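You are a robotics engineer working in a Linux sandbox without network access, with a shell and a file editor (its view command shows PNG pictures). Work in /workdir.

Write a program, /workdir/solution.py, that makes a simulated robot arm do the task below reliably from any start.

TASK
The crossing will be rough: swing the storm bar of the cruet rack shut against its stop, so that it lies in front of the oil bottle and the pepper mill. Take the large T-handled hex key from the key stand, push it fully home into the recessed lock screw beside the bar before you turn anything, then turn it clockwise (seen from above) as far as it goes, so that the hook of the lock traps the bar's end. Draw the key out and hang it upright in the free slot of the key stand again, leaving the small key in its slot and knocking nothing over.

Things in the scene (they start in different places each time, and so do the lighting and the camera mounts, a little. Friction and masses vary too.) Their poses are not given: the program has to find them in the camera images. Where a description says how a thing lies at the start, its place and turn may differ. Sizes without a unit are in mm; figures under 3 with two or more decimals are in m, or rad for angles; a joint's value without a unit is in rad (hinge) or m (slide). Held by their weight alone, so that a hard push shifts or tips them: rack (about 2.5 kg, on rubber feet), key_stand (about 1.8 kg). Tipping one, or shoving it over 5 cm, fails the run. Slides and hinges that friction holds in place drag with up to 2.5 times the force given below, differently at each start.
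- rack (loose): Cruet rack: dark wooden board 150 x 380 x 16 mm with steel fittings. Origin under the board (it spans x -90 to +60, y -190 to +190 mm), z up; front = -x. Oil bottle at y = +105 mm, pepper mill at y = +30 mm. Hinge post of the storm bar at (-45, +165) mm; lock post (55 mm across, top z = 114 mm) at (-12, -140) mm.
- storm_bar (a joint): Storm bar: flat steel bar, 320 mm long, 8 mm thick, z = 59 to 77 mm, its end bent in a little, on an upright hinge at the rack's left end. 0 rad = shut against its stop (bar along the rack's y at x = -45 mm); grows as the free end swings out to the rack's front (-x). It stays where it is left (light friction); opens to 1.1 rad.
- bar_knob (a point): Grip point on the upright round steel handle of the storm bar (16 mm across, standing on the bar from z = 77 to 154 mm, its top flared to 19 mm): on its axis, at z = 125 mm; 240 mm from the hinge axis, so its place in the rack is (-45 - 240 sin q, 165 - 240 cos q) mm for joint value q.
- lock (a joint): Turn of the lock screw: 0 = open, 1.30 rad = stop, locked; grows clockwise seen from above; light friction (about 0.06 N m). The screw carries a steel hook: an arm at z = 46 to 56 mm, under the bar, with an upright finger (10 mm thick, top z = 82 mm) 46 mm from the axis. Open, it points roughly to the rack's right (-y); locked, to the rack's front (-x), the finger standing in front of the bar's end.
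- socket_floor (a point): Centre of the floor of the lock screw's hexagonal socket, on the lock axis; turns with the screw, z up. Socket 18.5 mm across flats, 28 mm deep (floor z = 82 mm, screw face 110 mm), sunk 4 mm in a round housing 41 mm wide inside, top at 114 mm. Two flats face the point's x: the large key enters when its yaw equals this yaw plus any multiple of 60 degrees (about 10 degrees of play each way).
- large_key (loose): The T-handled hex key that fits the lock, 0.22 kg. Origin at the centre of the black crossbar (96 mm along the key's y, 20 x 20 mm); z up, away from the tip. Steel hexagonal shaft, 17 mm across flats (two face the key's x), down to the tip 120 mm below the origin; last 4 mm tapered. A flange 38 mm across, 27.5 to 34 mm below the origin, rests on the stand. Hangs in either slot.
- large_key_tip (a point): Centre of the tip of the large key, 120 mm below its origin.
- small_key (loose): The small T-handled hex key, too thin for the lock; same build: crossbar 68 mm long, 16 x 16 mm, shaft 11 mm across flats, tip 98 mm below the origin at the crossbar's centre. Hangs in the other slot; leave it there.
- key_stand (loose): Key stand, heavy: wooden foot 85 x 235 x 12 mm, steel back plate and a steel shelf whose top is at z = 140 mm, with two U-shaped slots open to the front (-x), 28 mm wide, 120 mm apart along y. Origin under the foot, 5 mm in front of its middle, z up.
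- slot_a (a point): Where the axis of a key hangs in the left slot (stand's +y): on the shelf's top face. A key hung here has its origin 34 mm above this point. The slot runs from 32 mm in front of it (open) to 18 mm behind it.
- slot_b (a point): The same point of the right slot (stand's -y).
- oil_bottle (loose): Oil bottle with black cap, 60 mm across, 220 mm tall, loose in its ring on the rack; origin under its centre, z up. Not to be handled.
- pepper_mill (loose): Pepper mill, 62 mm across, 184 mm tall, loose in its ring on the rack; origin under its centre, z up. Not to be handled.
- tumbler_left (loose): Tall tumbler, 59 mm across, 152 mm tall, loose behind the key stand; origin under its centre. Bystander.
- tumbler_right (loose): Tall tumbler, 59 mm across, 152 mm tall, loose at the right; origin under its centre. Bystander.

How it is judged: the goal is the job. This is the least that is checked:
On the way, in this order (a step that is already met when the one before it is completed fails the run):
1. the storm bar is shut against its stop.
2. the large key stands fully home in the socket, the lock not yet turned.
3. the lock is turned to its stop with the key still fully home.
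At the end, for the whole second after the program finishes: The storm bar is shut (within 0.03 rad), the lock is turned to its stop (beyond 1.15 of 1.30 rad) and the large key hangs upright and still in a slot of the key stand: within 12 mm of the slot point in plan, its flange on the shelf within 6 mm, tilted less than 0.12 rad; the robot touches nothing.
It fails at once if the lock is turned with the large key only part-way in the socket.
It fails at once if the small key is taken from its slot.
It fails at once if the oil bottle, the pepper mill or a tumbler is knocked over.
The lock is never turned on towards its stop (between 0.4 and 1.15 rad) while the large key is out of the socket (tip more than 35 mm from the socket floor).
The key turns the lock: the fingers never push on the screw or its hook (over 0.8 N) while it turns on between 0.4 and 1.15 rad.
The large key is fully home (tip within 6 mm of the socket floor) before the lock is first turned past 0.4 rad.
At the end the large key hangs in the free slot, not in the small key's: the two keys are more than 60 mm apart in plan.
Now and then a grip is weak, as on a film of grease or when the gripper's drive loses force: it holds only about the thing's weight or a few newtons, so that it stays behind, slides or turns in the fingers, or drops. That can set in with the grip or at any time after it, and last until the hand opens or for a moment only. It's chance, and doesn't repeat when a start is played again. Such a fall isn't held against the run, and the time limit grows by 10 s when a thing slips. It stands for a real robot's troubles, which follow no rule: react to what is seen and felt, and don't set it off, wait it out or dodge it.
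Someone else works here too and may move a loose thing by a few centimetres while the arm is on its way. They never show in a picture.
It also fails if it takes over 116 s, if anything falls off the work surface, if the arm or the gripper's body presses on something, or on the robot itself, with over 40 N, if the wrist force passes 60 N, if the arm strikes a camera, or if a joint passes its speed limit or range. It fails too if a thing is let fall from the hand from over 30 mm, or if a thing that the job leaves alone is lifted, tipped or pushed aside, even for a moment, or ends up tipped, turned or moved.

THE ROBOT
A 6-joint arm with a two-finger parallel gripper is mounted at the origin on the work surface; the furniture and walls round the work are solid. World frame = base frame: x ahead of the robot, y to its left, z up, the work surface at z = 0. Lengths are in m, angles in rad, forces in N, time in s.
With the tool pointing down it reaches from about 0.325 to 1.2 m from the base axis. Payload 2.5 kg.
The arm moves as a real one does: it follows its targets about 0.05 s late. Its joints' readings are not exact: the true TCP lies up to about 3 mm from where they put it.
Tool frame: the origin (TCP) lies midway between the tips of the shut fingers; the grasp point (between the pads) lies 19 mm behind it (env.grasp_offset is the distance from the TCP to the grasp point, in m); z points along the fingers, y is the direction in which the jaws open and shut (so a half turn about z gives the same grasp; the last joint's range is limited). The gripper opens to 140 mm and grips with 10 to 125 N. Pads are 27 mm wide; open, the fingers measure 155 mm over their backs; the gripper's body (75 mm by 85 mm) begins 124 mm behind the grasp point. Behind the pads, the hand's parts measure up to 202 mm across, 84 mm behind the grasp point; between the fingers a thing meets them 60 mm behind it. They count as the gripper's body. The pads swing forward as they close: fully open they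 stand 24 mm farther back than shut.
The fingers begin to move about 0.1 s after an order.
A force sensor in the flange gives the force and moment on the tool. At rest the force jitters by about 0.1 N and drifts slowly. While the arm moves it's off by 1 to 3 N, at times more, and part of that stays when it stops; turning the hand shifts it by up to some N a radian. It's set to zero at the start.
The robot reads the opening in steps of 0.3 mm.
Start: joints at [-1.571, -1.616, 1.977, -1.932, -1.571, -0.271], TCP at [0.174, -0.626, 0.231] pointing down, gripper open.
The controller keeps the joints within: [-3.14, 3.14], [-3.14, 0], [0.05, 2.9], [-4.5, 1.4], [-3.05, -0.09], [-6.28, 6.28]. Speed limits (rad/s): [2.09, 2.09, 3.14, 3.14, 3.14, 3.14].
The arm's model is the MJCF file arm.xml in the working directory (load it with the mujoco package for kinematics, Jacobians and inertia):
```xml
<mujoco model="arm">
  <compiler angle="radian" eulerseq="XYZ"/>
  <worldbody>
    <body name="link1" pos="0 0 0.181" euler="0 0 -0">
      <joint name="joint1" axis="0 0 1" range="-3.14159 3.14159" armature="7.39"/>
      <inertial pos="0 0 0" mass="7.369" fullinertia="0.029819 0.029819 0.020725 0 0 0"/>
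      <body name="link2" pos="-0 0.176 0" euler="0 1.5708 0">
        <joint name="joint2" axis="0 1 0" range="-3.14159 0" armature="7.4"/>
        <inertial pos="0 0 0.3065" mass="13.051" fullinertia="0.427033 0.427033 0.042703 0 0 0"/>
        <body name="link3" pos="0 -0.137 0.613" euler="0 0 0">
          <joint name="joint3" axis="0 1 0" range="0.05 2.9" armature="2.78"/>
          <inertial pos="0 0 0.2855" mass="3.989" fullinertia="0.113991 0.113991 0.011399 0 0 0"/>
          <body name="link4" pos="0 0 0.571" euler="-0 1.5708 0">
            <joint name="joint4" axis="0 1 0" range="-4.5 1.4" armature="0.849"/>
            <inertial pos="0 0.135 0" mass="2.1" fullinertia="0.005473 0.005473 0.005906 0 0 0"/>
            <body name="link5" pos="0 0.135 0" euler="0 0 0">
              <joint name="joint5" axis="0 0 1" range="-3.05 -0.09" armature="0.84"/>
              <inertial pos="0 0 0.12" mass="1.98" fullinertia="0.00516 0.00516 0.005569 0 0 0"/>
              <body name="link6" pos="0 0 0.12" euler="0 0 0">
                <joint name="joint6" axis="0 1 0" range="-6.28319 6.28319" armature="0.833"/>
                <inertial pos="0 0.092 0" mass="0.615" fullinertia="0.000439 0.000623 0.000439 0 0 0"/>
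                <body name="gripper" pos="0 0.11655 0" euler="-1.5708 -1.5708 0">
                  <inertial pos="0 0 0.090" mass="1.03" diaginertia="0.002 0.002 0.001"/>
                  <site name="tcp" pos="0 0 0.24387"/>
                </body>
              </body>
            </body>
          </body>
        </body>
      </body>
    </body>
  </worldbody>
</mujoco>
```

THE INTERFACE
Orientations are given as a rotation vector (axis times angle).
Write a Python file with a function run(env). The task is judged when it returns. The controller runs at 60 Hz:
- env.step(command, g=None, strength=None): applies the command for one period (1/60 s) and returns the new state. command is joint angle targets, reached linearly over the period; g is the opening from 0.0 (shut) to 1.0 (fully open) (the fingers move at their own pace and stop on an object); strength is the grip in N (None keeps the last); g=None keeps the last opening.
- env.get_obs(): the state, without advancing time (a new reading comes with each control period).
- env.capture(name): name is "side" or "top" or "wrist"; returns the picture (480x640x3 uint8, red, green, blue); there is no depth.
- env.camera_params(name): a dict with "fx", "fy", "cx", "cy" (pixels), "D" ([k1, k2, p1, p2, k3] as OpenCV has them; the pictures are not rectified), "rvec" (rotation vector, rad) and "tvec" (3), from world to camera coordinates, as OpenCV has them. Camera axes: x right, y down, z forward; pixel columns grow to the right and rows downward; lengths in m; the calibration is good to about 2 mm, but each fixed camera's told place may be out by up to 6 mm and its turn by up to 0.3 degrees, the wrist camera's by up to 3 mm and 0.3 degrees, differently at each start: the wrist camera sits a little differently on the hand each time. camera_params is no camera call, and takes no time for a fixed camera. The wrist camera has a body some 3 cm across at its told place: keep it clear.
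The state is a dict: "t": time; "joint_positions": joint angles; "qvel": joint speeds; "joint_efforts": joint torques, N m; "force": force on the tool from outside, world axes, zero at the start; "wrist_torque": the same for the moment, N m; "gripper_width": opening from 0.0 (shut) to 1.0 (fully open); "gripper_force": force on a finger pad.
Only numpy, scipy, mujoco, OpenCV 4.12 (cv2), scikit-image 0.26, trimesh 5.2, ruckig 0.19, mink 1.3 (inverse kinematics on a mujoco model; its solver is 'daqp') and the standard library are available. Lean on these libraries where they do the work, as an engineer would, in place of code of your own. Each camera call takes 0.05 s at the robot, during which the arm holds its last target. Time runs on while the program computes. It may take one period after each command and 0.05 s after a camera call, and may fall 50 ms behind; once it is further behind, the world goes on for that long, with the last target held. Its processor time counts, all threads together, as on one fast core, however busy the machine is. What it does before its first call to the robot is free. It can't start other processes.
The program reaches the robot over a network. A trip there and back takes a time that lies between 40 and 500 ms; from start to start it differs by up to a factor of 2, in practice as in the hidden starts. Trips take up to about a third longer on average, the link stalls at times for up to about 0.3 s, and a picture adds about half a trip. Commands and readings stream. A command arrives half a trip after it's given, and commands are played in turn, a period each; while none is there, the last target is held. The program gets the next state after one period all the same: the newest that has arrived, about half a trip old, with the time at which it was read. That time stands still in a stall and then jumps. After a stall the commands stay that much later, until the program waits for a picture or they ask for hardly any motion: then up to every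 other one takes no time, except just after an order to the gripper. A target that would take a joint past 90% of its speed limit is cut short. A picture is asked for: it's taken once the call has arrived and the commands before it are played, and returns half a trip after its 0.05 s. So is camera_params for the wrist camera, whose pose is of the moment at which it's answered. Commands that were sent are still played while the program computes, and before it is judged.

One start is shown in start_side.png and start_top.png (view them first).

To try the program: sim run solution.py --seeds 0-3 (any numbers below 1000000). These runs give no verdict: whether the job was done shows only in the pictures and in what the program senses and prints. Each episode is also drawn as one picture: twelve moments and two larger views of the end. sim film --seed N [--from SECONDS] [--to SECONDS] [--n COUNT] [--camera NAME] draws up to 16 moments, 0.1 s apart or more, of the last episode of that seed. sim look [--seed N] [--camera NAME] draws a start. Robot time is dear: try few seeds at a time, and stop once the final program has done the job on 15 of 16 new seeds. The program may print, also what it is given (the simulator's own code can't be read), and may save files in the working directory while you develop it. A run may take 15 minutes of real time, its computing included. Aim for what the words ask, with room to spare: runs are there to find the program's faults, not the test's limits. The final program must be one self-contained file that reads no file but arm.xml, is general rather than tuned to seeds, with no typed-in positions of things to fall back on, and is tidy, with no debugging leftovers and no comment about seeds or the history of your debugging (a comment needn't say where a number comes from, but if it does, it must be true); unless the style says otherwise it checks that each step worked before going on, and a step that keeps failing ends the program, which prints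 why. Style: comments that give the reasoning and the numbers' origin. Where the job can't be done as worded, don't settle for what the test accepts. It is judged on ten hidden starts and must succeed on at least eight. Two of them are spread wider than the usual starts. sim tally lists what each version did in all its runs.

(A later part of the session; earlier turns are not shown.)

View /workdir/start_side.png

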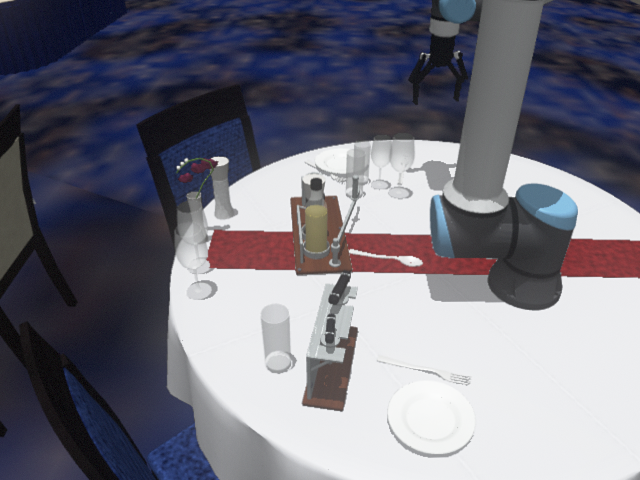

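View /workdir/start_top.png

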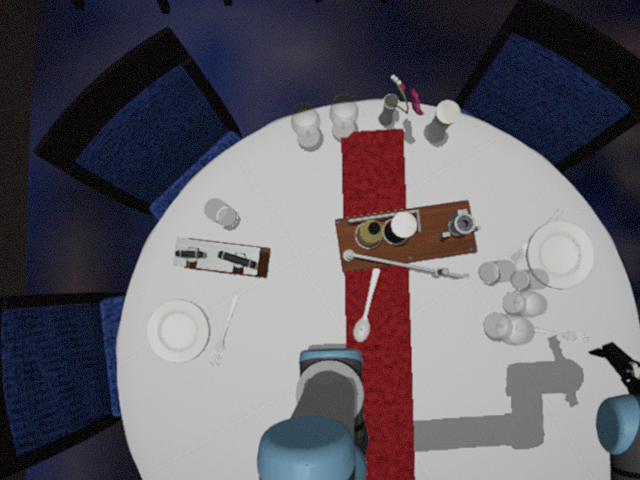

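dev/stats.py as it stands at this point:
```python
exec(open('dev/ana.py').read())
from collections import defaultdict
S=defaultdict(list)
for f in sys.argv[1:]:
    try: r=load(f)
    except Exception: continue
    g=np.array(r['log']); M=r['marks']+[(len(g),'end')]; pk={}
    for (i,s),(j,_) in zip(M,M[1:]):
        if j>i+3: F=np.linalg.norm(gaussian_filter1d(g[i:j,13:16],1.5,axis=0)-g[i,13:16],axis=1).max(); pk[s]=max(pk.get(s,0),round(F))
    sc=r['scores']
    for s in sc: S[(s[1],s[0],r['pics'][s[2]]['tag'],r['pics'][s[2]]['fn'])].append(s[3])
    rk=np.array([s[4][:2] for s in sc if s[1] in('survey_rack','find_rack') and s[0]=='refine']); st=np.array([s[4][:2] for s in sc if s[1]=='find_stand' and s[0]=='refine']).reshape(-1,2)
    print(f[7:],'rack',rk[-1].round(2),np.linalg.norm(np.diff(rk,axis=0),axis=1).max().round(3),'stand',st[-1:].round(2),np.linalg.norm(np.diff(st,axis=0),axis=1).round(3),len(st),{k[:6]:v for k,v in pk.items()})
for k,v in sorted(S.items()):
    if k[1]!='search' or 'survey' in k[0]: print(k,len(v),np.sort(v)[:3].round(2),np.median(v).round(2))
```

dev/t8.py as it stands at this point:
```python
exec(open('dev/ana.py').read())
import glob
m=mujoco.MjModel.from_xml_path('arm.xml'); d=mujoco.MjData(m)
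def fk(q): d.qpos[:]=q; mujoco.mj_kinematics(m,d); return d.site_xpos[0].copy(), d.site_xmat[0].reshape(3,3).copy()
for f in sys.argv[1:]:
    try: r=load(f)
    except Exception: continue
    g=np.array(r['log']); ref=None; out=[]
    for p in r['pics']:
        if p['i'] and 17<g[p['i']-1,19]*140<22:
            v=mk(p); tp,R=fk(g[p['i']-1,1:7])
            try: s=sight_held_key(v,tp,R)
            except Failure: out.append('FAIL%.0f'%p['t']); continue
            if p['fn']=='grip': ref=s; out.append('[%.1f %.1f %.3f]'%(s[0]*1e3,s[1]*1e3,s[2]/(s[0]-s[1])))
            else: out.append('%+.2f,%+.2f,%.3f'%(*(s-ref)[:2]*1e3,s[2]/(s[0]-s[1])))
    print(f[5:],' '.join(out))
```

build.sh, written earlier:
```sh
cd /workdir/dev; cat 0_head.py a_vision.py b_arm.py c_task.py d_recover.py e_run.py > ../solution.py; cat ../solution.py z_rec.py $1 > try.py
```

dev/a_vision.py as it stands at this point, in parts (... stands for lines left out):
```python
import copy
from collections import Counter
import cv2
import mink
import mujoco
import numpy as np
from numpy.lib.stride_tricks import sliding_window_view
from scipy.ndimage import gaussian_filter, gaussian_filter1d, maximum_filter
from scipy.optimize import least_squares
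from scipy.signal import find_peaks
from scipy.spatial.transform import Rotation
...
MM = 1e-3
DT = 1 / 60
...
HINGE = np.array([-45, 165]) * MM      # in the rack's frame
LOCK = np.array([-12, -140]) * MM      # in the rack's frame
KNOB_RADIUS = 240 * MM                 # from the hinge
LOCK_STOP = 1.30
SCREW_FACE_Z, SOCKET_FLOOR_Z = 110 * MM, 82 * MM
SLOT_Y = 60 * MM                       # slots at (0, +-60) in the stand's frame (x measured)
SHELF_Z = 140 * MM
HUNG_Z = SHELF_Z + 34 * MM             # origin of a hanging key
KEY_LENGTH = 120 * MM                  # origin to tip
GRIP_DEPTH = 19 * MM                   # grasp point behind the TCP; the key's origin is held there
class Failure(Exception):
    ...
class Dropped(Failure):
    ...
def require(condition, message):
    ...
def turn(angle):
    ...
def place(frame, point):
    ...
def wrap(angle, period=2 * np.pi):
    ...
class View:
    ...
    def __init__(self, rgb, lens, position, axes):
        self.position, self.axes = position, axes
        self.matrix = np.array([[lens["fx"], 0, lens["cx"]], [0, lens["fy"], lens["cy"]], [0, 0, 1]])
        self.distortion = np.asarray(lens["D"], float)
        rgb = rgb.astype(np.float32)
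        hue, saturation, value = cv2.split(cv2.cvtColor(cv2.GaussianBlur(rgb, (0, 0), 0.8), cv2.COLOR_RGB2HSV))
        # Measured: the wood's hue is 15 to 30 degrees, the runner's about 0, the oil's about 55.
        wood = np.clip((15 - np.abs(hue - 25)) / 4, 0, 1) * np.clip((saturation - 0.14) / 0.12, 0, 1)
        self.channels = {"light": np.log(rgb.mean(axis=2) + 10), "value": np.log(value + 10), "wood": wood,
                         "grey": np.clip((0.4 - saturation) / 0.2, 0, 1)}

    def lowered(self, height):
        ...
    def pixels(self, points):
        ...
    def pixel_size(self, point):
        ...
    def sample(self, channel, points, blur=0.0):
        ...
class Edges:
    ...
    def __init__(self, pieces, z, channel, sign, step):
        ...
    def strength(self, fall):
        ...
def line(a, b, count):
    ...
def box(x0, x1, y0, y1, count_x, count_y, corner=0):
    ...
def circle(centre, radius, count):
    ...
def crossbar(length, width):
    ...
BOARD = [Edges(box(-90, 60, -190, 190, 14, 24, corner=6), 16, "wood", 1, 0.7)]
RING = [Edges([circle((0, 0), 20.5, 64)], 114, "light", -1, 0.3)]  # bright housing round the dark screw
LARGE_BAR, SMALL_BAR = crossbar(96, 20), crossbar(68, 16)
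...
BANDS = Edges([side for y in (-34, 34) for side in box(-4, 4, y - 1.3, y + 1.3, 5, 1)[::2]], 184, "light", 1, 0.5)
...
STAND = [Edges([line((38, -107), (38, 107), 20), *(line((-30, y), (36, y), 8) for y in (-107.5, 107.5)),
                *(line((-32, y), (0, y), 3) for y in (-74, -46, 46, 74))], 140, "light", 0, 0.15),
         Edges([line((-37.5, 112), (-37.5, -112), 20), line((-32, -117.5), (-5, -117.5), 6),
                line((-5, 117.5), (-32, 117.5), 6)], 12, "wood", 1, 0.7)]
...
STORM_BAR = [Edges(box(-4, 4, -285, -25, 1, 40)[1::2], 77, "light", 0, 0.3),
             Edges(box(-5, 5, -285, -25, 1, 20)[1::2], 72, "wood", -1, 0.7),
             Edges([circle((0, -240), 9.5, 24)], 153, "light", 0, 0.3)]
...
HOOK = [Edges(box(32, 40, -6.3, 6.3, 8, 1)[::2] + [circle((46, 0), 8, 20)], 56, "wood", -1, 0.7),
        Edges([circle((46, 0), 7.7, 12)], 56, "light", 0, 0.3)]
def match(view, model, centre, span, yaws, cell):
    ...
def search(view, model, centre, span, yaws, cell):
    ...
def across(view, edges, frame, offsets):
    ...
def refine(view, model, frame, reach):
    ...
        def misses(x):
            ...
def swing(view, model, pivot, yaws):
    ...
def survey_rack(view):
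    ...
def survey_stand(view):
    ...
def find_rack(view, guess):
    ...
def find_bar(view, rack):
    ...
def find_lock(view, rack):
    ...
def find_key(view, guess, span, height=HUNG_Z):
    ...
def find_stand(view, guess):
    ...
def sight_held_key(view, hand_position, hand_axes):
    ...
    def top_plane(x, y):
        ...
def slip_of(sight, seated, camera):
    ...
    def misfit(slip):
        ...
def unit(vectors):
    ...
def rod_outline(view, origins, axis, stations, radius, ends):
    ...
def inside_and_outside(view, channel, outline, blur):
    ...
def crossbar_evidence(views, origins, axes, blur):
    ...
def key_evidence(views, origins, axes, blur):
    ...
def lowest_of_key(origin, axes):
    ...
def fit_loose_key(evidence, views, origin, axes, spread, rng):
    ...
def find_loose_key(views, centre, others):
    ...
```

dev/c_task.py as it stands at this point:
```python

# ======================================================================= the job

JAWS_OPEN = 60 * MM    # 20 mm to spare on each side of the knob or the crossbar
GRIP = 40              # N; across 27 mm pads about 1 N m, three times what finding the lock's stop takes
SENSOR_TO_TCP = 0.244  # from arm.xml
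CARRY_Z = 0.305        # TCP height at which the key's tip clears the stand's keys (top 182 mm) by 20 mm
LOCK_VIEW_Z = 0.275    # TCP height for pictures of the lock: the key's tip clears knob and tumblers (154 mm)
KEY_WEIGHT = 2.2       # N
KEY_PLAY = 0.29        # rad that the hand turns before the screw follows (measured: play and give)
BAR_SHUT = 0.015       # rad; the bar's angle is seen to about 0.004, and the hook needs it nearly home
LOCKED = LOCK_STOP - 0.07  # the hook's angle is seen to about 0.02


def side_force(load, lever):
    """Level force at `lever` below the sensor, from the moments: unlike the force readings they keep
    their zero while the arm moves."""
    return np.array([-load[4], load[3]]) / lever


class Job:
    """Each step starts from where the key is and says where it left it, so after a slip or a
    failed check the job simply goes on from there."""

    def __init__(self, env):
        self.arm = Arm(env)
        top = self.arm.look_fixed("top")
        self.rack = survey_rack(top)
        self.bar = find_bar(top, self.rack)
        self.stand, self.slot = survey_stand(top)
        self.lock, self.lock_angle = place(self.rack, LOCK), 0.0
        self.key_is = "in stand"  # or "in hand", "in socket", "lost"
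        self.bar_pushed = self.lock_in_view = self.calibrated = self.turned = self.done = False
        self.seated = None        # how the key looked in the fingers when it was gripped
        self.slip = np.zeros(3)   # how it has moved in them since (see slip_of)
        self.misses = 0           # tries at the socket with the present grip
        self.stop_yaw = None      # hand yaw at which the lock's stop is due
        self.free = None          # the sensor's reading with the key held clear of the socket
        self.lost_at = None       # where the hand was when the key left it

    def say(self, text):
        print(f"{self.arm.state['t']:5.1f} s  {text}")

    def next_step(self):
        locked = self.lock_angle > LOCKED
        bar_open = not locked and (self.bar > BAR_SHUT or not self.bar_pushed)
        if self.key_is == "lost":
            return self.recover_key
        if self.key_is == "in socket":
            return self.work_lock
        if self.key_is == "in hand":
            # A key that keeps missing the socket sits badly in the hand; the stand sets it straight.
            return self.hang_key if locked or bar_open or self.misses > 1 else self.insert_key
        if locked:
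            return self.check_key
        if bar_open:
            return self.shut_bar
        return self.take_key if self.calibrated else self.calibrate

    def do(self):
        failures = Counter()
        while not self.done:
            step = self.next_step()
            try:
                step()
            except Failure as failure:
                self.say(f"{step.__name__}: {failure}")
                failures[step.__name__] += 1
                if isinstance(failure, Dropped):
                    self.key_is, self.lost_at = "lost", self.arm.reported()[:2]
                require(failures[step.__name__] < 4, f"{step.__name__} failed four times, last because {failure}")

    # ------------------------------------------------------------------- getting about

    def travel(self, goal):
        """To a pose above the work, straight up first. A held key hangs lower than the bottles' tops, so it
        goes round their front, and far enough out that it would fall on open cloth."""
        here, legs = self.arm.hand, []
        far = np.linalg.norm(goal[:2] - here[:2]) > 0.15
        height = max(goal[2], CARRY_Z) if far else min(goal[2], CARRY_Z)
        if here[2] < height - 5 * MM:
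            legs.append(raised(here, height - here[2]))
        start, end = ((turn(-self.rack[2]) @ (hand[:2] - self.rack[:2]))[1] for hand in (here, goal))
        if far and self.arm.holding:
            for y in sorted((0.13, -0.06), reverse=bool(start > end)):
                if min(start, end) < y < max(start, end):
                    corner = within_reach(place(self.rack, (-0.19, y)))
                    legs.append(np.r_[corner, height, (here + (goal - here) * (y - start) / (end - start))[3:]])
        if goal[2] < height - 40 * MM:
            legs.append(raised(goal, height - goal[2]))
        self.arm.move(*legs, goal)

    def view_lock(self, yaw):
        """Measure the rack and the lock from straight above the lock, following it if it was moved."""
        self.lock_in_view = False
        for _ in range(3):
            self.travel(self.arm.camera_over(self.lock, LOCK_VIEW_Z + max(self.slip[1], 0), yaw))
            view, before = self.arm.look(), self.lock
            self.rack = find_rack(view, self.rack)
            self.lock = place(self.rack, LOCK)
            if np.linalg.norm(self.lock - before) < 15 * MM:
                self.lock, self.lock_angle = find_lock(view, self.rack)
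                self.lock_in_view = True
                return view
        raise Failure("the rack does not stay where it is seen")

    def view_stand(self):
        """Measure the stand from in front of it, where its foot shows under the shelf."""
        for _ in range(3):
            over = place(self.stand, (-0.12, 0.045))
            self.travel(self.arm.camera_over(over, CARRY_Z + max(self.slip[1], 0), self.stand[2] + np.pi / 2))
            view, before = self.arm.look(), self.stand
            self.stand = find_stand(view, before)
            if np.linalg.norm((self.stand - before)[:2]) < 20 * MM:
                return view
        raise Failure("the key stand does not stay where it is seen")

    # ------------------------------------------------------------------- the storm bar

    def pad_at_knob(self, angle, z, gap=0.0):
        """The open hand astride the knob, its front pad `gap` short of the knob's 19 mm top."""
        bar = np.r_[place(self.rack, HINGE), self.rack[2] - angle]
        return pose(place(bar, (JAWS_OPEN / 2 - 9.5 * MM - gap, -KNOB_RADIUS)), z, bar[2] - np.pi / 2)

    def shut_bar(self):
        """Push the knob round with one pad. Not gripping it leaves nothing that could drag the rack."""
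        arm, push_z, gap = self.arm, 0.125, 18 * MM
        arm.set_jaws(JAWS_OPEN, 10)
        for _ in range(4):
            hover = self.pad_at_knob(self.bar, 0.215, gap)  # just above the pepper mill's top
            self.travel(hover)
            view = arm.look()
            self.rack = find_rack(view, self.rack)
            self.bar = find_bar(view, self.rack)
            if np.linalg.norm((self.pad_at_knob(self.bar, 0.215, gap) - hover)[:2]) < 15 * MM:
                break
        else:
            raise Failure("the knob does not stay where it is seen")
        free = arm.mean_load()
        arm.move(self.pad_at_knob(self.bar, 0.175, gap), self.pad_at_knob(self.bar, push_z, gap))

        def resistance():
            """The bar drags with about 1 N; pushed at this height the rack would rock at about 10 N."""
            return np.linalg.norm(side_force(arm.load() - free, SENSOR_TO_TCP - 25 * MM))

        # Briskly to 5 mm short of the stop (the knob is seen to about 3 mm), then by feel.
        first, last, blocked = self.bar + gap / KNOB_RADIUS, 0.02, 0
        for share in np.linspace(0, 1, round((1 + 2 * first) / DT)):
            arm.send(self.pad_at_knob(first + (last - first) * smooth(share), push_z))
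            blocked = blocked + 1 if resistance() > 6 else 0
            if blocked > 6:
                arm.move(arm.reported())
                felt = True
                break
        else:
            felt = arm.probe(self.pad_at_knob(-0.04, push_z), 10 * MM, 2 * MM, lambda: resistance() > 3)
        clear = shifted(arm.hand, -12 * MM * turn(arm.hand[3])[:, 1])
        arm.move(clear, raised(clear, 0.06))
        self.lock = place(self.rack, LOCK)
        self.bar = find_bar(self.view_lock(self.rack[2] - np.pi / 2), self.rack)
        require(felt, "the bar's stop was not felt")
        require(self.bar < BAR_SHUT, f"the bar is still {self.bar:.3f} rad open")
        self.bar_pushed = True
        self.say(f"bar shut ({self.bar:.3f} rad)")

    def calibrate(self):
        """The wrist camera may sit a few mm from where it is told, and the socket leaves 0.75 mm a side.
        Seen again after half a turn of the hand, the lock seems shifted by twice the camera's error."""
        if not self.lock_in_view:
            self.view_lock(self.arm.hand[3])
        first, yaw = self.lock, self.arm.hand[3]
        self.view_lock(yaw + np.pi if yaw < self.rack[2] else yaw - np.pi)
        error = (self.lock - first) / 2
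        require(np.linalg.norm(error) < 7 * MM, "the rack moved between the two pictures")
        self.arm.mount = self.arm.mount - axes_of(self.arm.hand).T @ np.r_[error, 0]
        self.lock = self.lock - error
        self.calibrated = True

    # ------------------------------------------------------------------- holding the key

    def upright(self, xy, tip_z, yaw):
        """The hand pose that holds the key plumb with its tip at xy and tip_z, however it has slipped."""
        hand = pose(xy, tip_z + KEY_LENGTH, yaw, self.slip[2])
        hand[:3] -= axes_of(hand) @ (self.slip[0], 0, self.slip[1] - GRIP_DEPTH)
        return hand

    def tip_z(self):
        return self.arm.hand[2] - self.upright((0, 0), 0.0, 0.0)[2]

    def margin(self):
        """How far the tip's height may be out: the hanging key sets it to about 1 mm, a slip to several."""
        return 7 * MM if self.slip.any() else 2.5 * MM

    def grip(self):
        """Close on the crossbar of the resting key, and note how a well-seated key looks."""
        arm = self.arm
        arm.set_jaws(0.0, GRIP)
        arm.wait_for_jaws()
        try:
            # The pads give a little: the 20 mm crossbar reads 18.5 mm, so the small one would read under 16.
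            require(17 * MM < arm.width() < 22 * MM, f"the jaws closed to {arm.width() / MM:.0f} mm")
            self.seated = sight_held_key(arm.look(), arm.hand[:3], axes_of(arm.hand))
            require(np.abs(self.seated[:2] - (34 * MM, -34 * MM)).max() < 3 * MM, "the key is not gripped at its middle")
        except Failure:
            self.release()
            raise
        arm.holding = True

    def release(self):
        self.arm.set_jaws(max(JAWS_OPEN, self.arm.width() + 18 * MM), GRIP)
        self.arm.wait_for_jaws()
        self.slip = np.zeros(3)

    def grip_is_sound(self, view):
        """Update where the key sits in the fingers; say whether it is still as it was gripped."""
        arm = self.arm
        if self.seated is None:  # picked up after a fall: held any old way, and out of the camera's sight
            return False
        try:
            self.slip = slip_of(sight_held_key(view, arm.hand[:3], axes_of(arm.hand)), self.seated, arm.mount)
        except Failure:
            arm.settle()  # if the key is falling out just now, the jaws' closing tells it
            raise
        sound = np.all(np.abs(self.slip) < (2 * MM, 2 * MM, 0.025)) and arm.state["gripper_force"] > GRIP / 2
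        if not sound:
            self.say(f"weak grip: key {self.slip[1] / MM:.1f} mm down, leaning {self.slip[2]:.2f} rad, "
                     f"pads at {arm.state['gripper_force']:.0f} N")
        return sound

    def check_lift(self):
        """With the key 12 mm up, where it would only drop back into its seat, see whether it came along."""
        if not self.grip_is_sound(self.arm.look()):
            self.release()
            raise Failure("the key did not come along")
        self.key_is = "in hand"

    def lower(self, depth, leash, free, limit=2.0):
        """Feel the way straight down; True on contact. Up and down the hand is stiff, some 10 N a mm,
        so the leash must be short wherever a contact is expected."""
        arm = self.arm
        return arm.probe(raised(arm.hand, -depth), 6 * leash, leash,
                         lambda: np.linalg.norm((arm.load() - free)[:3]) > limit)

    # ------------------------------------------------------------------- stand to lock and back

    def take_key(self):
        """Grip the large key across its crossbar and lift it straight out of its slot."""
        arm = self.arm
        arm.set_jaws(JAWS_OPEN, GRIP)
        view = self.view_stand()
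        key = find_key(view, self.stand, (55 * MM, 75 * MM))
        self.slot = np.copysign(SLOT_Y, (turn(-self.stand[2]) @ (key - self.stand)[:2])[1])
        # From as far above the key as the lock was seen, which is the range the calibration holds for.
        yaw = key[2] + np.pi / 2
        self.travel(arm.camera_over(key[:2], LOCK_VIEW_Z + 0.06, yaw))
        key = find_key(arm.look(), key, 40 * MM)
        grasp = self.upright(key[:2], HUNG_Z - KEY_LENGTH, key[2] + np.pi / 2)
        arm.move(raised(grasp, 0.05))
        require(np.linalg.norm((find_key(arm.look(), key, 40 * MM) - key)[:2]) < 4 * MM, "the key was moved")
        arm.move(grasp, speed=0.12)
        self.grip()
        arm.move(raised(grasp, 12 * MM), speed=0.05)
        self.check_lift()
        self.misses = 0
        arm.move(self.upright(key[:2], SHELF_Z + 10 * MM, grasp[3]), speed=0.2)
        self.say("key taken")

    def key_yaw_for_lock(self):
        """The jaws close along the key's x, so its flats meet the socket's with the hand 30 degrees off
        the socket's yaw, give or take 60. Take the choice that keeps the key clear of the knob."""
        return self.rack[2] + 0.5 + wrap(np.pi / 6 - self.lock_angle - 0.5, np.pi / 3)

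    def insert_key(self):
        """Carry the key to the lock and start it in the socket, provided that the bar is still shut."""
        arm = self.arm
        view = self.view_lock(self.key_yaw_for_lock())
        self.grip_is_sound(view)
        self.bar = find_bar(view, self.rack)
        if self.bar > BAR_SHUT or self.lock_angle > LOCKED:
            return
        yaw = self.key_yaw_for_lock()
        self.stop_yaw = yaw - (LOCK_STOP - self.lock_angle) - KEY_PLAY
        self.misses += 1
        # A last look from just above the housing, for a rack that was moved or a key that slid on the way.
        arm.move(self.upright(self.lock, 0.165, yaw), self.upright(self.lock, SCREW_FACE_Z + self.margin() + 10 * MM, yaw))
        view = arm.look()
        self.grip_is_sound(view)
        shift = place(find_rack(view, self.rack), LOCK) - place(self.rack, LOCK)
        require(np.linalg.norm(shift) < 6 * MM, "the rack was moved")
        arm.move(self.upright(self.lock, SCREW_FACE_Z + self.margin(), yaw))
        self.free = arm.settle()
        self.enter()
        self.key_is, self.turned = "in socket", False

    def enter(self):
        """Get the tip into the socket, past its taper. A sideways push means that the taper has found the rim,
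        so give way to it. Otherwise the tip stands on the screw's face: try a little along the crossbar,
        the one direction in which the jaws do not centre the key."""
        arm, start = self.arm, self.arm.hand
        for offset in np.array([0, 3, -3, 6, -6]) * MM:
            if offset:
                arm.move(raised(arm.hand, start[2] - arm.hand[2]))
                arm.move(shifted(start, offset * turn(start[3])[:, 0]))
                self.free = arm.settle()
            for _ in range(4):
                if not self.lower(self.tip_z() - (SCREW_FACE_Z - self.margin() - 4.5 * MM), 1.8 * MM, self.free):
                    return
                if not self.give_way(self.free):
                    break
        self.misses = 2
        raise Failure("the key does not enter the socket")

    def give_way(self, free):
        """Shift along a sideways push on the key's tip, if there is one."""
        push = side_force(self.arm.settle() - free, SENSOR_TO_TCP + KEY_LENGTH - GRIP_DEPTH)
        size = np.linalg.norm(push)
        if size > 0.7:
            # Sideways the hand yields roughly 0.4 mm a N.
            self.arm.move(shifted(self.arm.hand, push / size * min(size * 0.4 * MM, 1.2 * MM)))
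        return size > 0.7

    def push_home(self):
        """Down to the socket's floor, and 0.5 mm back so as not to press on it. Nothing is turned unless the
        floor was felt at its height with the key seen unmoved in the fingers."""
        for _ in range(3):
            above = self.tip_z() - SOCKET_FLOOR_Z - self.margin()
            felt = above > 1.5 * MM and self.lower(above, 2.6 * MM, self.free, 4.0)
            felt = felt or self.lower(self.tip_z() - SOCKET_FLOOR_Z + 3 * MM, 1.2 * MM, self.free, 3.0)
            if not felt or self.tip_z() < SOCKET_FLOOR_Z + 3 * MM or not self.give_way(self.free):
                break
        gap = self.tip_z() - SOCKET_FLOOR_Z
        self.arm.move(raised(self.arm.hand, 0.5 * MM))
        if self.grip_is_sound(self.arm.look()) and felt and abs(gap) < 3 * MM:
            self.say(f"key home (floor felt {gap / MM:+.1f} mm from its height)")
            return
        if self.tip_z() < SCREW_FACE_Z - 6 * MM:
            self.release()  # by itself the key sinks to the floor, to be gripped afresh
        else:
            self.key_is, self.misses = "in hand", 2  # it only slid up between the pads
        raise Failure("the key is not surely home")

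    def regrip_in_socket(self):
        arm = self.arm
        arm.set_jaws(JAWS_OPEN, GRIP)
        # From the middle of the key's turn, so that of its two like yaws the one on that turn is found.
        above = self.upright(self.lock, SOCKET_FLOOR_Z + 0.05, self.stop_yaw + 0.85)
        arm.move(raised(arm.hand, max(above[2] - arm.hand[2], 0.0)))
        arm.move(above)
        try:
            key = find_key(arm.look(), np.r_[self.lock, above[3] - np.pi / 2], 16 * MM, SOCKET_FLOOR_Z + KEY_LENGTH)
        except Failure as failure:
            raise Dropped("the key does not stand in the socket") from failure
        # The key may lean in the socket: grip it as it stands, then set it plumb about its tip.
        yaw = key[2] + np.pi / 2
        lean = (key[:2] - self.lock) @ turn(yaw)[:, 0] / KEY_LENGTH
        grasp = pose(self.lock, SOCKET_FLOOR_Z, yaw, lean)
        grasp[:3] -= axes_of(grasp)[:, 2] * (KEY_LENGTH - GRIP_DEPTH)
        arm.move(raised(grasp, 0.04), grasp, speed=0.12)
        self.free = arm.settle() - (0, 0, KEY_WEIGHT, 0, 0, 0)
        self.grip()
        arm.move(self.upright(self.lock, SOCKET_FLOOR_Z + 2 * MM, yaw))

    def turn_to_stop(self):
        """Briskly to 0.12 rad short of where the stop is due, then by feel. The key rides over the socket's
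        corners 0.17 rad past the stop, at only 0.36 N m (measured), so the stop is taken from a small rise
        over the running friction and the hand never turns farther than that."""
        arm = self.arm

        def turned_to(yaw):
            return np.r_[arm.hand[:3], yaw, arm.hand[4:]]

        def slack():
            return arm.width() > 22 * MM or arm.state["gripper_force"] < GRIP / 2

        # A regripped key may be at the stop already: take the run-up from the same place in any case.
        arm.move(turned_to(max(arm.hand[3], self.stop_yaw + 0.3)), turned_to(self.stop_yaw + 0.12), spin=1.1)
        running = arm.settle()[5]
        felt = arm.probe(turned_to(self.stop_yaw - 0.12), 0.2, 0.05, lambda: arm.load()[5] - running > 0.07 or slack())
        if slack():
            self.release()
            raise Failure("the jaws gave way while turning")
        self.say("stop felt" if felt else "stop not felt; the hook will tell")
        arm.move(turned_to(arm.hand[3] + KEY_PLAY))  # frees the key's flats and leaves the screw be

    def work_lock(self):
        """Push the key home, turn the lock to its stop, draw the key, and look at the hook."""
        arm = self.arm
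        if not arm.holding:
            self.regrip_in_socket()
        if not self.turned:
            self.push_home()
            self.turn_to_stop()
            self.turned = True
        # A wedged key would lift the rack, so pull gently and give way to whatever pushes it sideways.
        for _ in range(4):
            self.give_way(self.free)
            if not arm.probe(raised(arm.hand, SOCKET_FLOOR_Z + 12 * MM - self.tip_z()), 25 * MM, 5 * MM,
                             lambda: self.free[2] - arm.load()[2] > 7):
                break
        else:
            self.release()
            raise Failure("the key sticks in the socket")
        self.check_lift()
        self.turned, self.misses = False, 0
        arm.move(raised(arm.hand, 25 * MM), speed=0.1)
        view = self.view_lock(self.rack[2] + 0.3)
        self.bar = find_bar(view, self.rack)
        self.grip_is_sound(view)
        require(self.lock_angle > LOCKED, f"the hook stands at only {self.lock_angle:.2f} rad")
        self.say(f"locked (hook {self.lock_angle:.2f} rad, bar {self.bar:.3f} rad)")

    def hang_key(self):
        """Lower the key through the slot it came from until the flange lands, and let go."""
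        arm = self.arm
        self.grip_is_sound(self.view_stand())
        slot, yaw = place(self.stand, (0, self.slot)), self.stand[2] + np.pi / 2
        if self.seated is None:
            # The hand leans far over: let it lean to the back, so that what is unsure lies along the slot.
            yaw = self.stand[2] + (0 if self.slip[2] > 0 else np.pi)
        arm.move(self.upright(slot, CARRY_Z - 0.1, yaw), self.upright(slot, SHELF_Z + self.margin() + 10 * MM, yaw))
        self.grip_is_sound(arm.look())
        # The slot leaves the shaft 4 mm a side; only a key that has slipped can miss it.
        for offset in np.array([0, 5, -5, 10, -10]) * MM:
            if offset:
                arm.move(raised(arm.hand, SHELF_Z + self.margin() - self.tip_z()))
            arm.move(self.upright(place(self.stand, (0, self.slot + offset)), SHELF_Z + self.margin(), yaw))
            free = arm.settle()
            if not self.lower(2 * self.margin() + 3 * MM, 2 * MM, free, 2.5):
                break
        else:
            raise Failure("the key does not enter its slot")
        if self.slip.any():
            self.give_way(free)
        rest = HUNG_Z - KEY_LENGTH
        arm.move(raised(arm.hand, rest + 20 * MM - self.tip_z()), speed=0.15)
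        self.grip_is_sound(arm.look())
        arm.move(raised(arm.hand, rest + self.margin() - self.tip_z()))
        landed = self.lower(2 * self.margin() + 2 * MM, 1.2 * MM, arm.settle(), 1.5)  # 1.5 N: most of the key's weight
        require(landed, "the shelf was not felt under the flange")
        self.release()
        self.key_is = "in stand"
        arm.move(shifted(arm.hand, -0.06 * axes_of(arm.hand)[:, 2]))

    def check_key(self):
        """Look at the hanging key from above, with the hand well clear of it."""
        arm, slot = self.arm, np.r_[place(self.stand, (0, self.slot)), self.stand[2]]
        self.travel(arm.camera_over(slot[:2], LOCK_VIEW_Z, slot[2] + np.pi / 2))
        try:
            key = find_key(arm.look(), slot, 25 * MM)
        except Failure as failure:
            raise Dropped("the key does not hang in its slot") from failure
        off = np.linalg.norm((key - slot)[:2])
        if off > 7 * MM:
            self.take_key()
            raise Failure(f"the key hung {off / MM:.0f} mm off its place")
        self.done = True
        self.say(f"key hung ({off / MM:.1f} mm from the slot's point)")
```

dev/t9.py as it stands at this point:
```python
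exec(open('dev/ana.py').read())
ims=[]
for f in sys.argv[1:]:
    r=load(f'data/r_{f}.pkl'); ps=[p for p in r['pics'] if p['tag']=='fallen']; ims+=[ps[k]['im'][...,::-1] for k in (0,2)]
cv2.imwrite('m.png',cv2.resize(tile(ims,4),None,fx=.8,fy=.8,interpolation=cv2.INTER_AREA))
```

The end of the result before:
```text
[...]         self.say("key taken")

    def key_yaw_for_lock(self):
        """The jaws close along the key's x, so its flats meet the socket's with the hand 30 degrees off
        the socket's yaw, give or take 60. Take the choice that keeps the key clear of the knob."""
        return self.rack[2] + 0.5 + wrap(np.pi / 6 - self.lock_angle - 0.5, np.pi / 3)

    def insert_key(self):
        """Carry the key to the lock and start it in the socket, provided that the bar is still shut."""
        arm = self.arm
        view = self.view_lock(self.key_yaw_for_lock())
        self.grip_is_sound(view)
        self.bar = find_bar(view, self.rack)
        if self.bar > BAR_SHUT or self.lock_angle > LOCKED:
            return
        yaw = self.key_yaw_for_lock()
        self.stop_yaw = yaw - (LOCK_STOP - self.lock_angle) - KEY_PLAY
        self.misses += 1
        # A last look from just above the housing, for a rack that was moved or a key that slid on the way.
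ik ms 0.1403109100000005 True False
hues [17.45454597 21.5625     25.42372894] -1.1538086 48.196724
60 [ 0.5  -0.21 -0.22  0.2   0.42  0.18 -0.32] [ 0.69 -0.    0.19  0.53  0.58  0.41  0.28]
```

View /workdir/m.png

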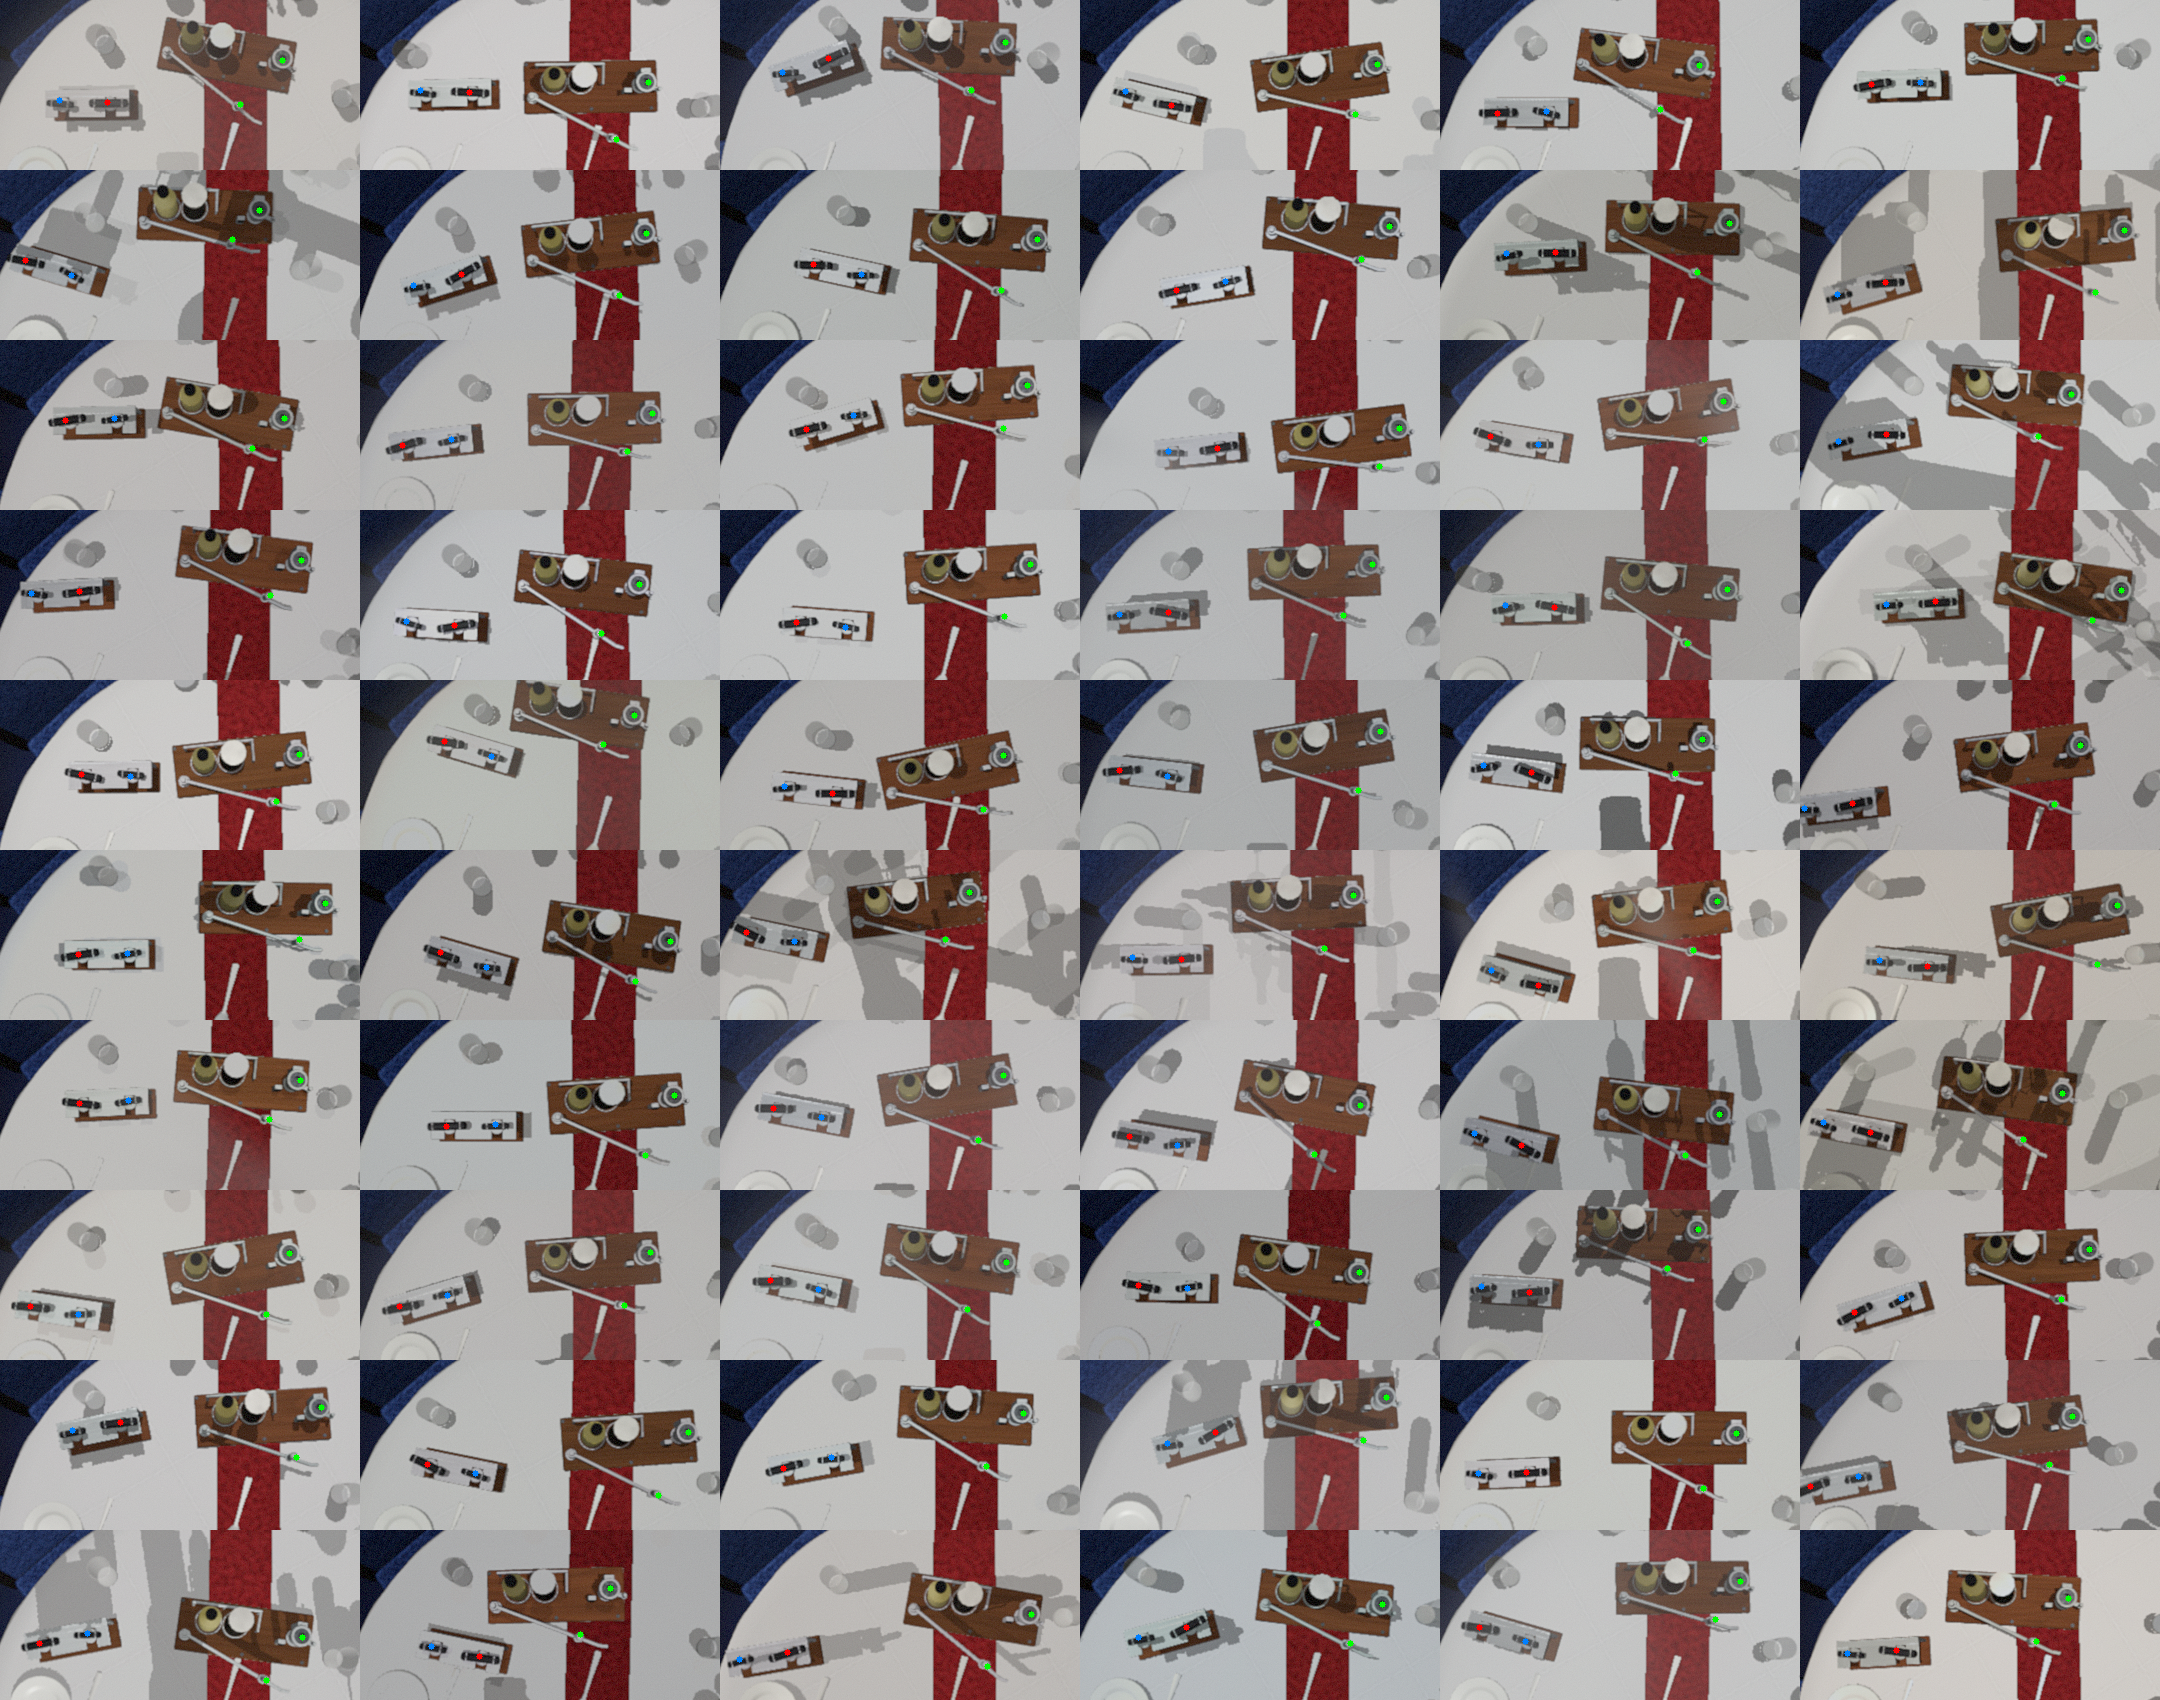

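```bash
cd /workdir; sed -i "s/the wood's hue is 15 to 30 degrees, the runner's about 0, the oil's about 55./the wood's hue is about 22 degrees, the runner's 0, the oil's 48./" dev/a_vision.py; sed -i "s/held any old way, and out of the camera's sight/there is no seated look to compare with/; s/far enough out that it would fall on open cloth/well out from the rack in case it falls/" dev/c_task.py; mv data/r_* old/; sh dev/build.sh; sim run dev/try.py --seeds 100,125,132,146 | grep -v drawn; python dev/stats.py data/r_*; python dev/t8.py data/r_*
```

```text
seed 100: ran (52.94 s, 0.72 s of it while the program computed)
  peaks (forces smoothed over 0.04 s; joint_speed as a share of its limit): {'wrist_N': 13.78, 'joint_speed': 0.69}
  printed:
    data/r_2422614.pkl
     12.0 s  bar shut (0.002 rad)
     25.1 s  key taken
     33.4 s  key home (floor felt +0.6 mm from its height)
     37.0 s  stop felt
     41.0 s  locked (hook 1.29 rad, bar 0.002 rad)
     51.6 s  key hung (0.3 mm from the slot's point)
seed 125: ran (61.31 s, 0.7 s of it while the program computed)
  peaks (forces smoothed over 0.04 s; joint_speed as a share of its limit): {'wrist_N': 13.71, 'joint_speed': 0.68}
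  printed:
    data/r_7815450.pkl
     14.2 s  bar shut (0.002 rad)
     27.9 s  key taken
     38.6 s  key home (floor felt +0.4 mm from its height)
     42.8 s  stop felt
     47.6 s  locked (hook 1.30 rad, bar 0.002 rad)
     59.9 s  key hung (0.2 mm from the slot's point)
seed 132: ran (62.79 s, 0.68 s of it while the program computed)
  peaks (forces smoothed over 0.04 s; joint_speed as a share of its limit): {'wrist_N': 11.55, 'joint_speed': 0.7}
  printed:
    data/r_7461080.pkl
     14.6 s  bar shut (0.002 rad)
     28.6 s  key taken
     39.9 s  key home (floor felt +0.4 mm from its height)
     44.0 s  stop felt
     48.8 s  locked (hook 1.30 rad, bar 0.002 rad)
     61.4 s  key hung (0.3 mm from the slot's point)
seed 146: ran (60.33 s, 0.7 s of it while the program computed)
  peaks (forces smoothed over 0.04 s; joint_speed as a share of its limit): {'wrist_N': 13.74, 'joint_speed': 0.69}
  printed:
    data/r_8650126.pkl
     15.3 s  bar shut (-0.002 rad)
     29.2 s  key taken
     38.9 s  key home (floor felt +0.6 mm from its height)
     42.9 s  stop felt
     47.4 s  locked (hook 1.29 rad, bar 0.002 rad)
     58.9 s  key hung (0.4 mm from the slot's point)
4 run
2422614.pkl rack [ 0.66 -0.11] 0.007 stand [[0.5  0.26]] [0.] 2 {'shut_b': 6, 'calibr': 5, 'take_k': 4, 'check_': 4, 'insert': 8, 'enter': 1, 'push_h': 14, 'turn_t': 3, 'hang_k': 17}
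7461080.pkl rack [ 0.65 -0.01] 0.004 stand [[0.52 0.35]] [0.] 2 {'shut_b': 5, 'calibr': 3, 'take_k': 3, 'check_': 3, 'insert': 4, 'enter': 1, 'push_h': 13, 'turn_t': 2, 'hang_k': 14}
7815450.pkl rack [ 0.7  -0.05] 0.005 stand [[0.57 0.23]] [0.001] 2 {'shut_b': 4, 'calibr': 5, 'take_k': 4, 'check_': 3, 'insert': 4, 'enter': 1, 'push_h': 14, 'turn_t': 3, 'hang_k': 17}
8650126.pkl rack [ 0.69 -0.03] 0.009 stand [[0.51 0.32]] [0.001] 2 {'shut_b': 5, 'calibr': 6, 'take_k': 4, 'check_': 3, 'insert': 4, 'enter': 1, 'push_h': 13, 'turn_t': 4, 'hang_k': 17}
('find_bar', 'swing', 'check_lift', 'view_lock') 4 [0.81 0.83 0.85] 0.84
('find_bar', 'swing', 'insert_key', 'view_lock') 4 [0.8  0.84 0.86] 0.85
('find_bar', 'swing', 'shut_bar', 'shut_bar') 4 [0.65 0.68 0.69] 0.69
('find_bar', 'swing', 'shut_bar', 'view_lock') 4 [0.83 0.83 0.85] 0.84
('find_bar', 'swing', 'start', '__init__') 4 [0.75 0.75 0.75] 0.75
('find_key', 'refine', 'check_key', 'check_key') 4 [1. 1. 1.] 1.0
('find_key', 'refine', 'take_key', 'take_key') 8 [0.92 0.92 0.92] 0.96
('find_key', 'refine', 'take_key', 'view_stand') 4 [0.92 0.92 0.98] 0.95
('find_key', 'swing', 'check_key', 'check_key') 4 [1. 1. 1.] 1.0
('find_key', 'swing', 'take_key', 'take_key') 8 [1. 1. 1.] 1.0
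('find_key', 'swing', 'take_key', 'view_stand') 4 [1. 1. 1.] 1.0
('find_lock', 'refine', 'calibrate', 'view_lock') 4 [1. 1. 1.] 1.0
('find_lock', 'refine', 'check_lift', 'view_lock') 4 [1. 1. 1.] 1.0
('find_lock', 'refine', 'insert_key', 'view_lock') 4 [1. 1. 1.] 1.0
('find_lock', 'refine', 'shut_bar', 'view_lock') 4 [0.97 1.   1.  ] 1.0
('find_lock', 'swing', 'calibrate', 'view_lock') 4 [0.63 0.64 0.64] 0.64
('find_lock', 'swing', 'check_lift', 'view_lock') 4 [0.66 0.66 0.68] 0.67
('find_lock', 'swing', 'insert_key', 'view_lock') 4 [0.62 0.62 0.63] 0.63
('find_lock', 'swing', 'shut_bar', 'view_lock') 4 [0.63 0.63 0.64] 0.63
('find_rack', 'refine', 'calibrate', 'view_lock') 4 [0.42 0.43 0.43] 0.43
('find_rack', 'refine', 'check_lift', 'view_lock') 4 [0.63 0.63 0.63] 0.63
('find_rack', 'refine', 'insert_key', 'insert_key') 4 [0.55 0.55 0.55] 0.55
('find_rack', 'refine', 'insert_key', 'view_lock') 4 [0.57 0.59 0.59] 0.59
('find_rack', 'refine', 'shut_bar', 'shut_bar') 4 [0.58 0.62 0.66] 0.64
('find_rack', 'refine', 'shut_bar', 'view_lock') 4 [0.7  0.74 0.76] 0.75
('find_stand', 'refine', 'hang_key', 'view_stand') 4 [0.89 0.91 0.92] 0.92
('find_stand', 'refine', 'take_key', 'view_stand') 4 [0.85 0.89 0.92] 0.91
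('survey_rack', 'refine', 'start', '__init__') 4 [0.72 0.75 0.79] 0.77
('survey_rack', 'search', 'start', '__init__') 4 [0.69 0.69 0.7 ] 0.69
r_2422614.pkl [33.5 -34.7 0.283] +0.00,+0.00,0.284 +0.00,+0.00,0.290 +0.00,+0.10,0.321 +0.00,+0.05,0.336 +0.05,+0.20,0.288 +0.00,+0.05,0.284 +0.00,+0.05,0.284 +0.00,+0.05,0.286 +0.00,+0.00,0.286
r_7461080.pkl [33.9 -34.6 0.283] +0.00,+0.00,0.286 +0.00,-0.05,0.279 +0.00,+0.00,0.339 +0.00,+0.00,0.285 +0.00,+0.00,0.288 +0.00,+0.00,0.279 +0.00,+0.00,0.282 -0.05,+0.00,0.279 +0.00,+0.00,0.286
r_7815450.pkl [33.9 -34.3 0.283] +0.00,-0.05,0.286 +0.00,-0.05,0.280 +0.00,-0.05,0.346 +0.00,-0.05,0.284 +0.15,+0.00,0.284 +0.00,-0.05,0.280 +0.00,-0.05,0.283 +0.00,+0.00,0.265 +0.00,-0.05,0.287
r_8650126.pkl [33.8 -34.1 0.283] +0.00,+0.00,0.284 +0.00,+0.00,0.281 +0.00,+0.00,0.283 +0.00,+0.00,0.327 +0.05,+0.00,0.285 +0.00,+0.00,0.281 -0.05,+0.00,0.283 +0.00,+0.00,0.284 +0.00,+0.00,0.286
```

```bash
cd /workdir; cat > dev/x_aim.py <<'E'

# development only: aim wrongly at the socket and at the slot
_rng=np.random.default_rng(); _a=_rng.uniform(0,6.28); _d=_rng.uniform(.0017,.0026)*np.array([np.cos(_a),np.sin(_a)]); print('aim error',_d)
_vl=Job.view_lock; _vs=Job.view_stand; _gw=Job.give_way
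def _l(self,y):
    v=_vl(self,y)
    if _tag[0]=='insert_key': self.lock=self.lock+_d
    return v
def _s(self):
    v=_vs(self)
    if _tag[0]=='hang_key': self.stand=self.stand+np.r_[turn(self.stand[2])@(0,.008*np.sign(_d[0])),0]
    return v
def _g(self,f):
    h=self.arm.hand; r=_gw(self,f); print('   give',_tag[0],round(self.tip_z()*1e3,1),((self.arm.hand-h)[:2]*1e3).round(1)); return r
Job.view_lock=_l; Job.view_stand=_s; Job.give_way=_g
E
sh dev/build.sh x_aim.py; sim run dev/try.py --seeds 40-42 | grep -v drawn; python - <<'E'
exec(open('dev/ana.py').read())
import glob
o=[]
for f in glob.glob('old/r_*')+glob.glob('data/r_*'):
    try: r=load(f); L=[s[4][:2] for s in r['scores'] if s[:2]==('refine','find_lock')]; o.append(round(np.linalg.norm(L[1]-L[0])*500,1))
    except Exception: pass
print(sorted(map(float,o)))
E
```

```text
seed 40: ran (56.34 s, 0.72 s of it while the program computed)
  peaks (forces smoothed over 0.04 s; joint_speed as a share of its limit): {'wrist_N': 12.97, 'joint_speed': 0.69}
  printed:
    aim error [-2.46945636e-03  1.12591881e-05]
    data/r_8056313.pkl
     11.2 s  bar shut (-0.002 rad)
     23.9 s  key taken
       give enter 106.7 [ 0.8 -0.1]
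       give enter 106.2 [ 0.6 -0.1]
     34.4 s  key home (floor felt +0.4 mm from its height)
     38.4 s  stop felt
       give turn_to_stop 82.9 [0.5 0.2]
     42.6 s  locked (hook 1.30 rad, bar -0.002 rad)
     55.0 s  key hung (5.1 mm from the slot's point)
seed 41: ran (60.54 s, 0.68 s of it while the program computed)
  peaks (forces smoothed over 0.04 s; joint_speed as a share of its limit): {'wrist_N': 18.03, 'joint_speed': 0.7}
  printed:
    aim error [ 0.00163271 -0.00131554]
    data/r_2574518.pkl
     12.6 s  bar shut (0.002 rad)
     26.3 s  key taken
       give enter 107.4 [-0.5  0.7]
       give enter 106.3 [-0.4  0.5]
     37.2 s  key home (floor felt +0.6 mm from its height)
     40.8 s  stop felt
       give turn_to_stop 83.1 [0. 0.]
     45.0 s  locked (hook 1.29 rad, bar 0.002 rad)
     59.2 s  key hung (4.8 mm from the slot's point)
seed 42: ran (62.41 s, 0.71 s of it while the program computed)
  peaks (forces smoothed over 0.04 s; joint_speed as a share of its limit): {'wrist_N': 13.39, 'joint_speed': 0.7}
  printed:
    aim error [-0.00082551  0.0022213 ]
    data/r_8432398.pkl
     11.8 s  bar shut (0.002 rad)
     26.5 s  key taken
       give enter 106.8 [ 0.3 -0.8]
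     38.1 s  key home (floor felt +0.6 mm from its height)
     42.1 s  stop felt
       give turn_to_stop 83.1 [ 0.4 -0.8]
     46.8 s  locked (hook 1.30 rad, bar 0.002 rad)
     61.0 s  key hung (4.9 mm from the slot's point)
3 run
[0.5, 0.5, 0.7, 0.8, 0.9, 1.0, 1.2, 1.3, 1.3, 1.3, 1.4, 1.4, 1.4, 1.4, 1.5, 1.5, 1.9, 2.1, 2.3, 2.4, 2.4, 2.4, 2.6, 2.6, 2.7, 2.7, 2.9, 3.0, 3.0, 3.0, 3.6, 3.9, 4.3]
```

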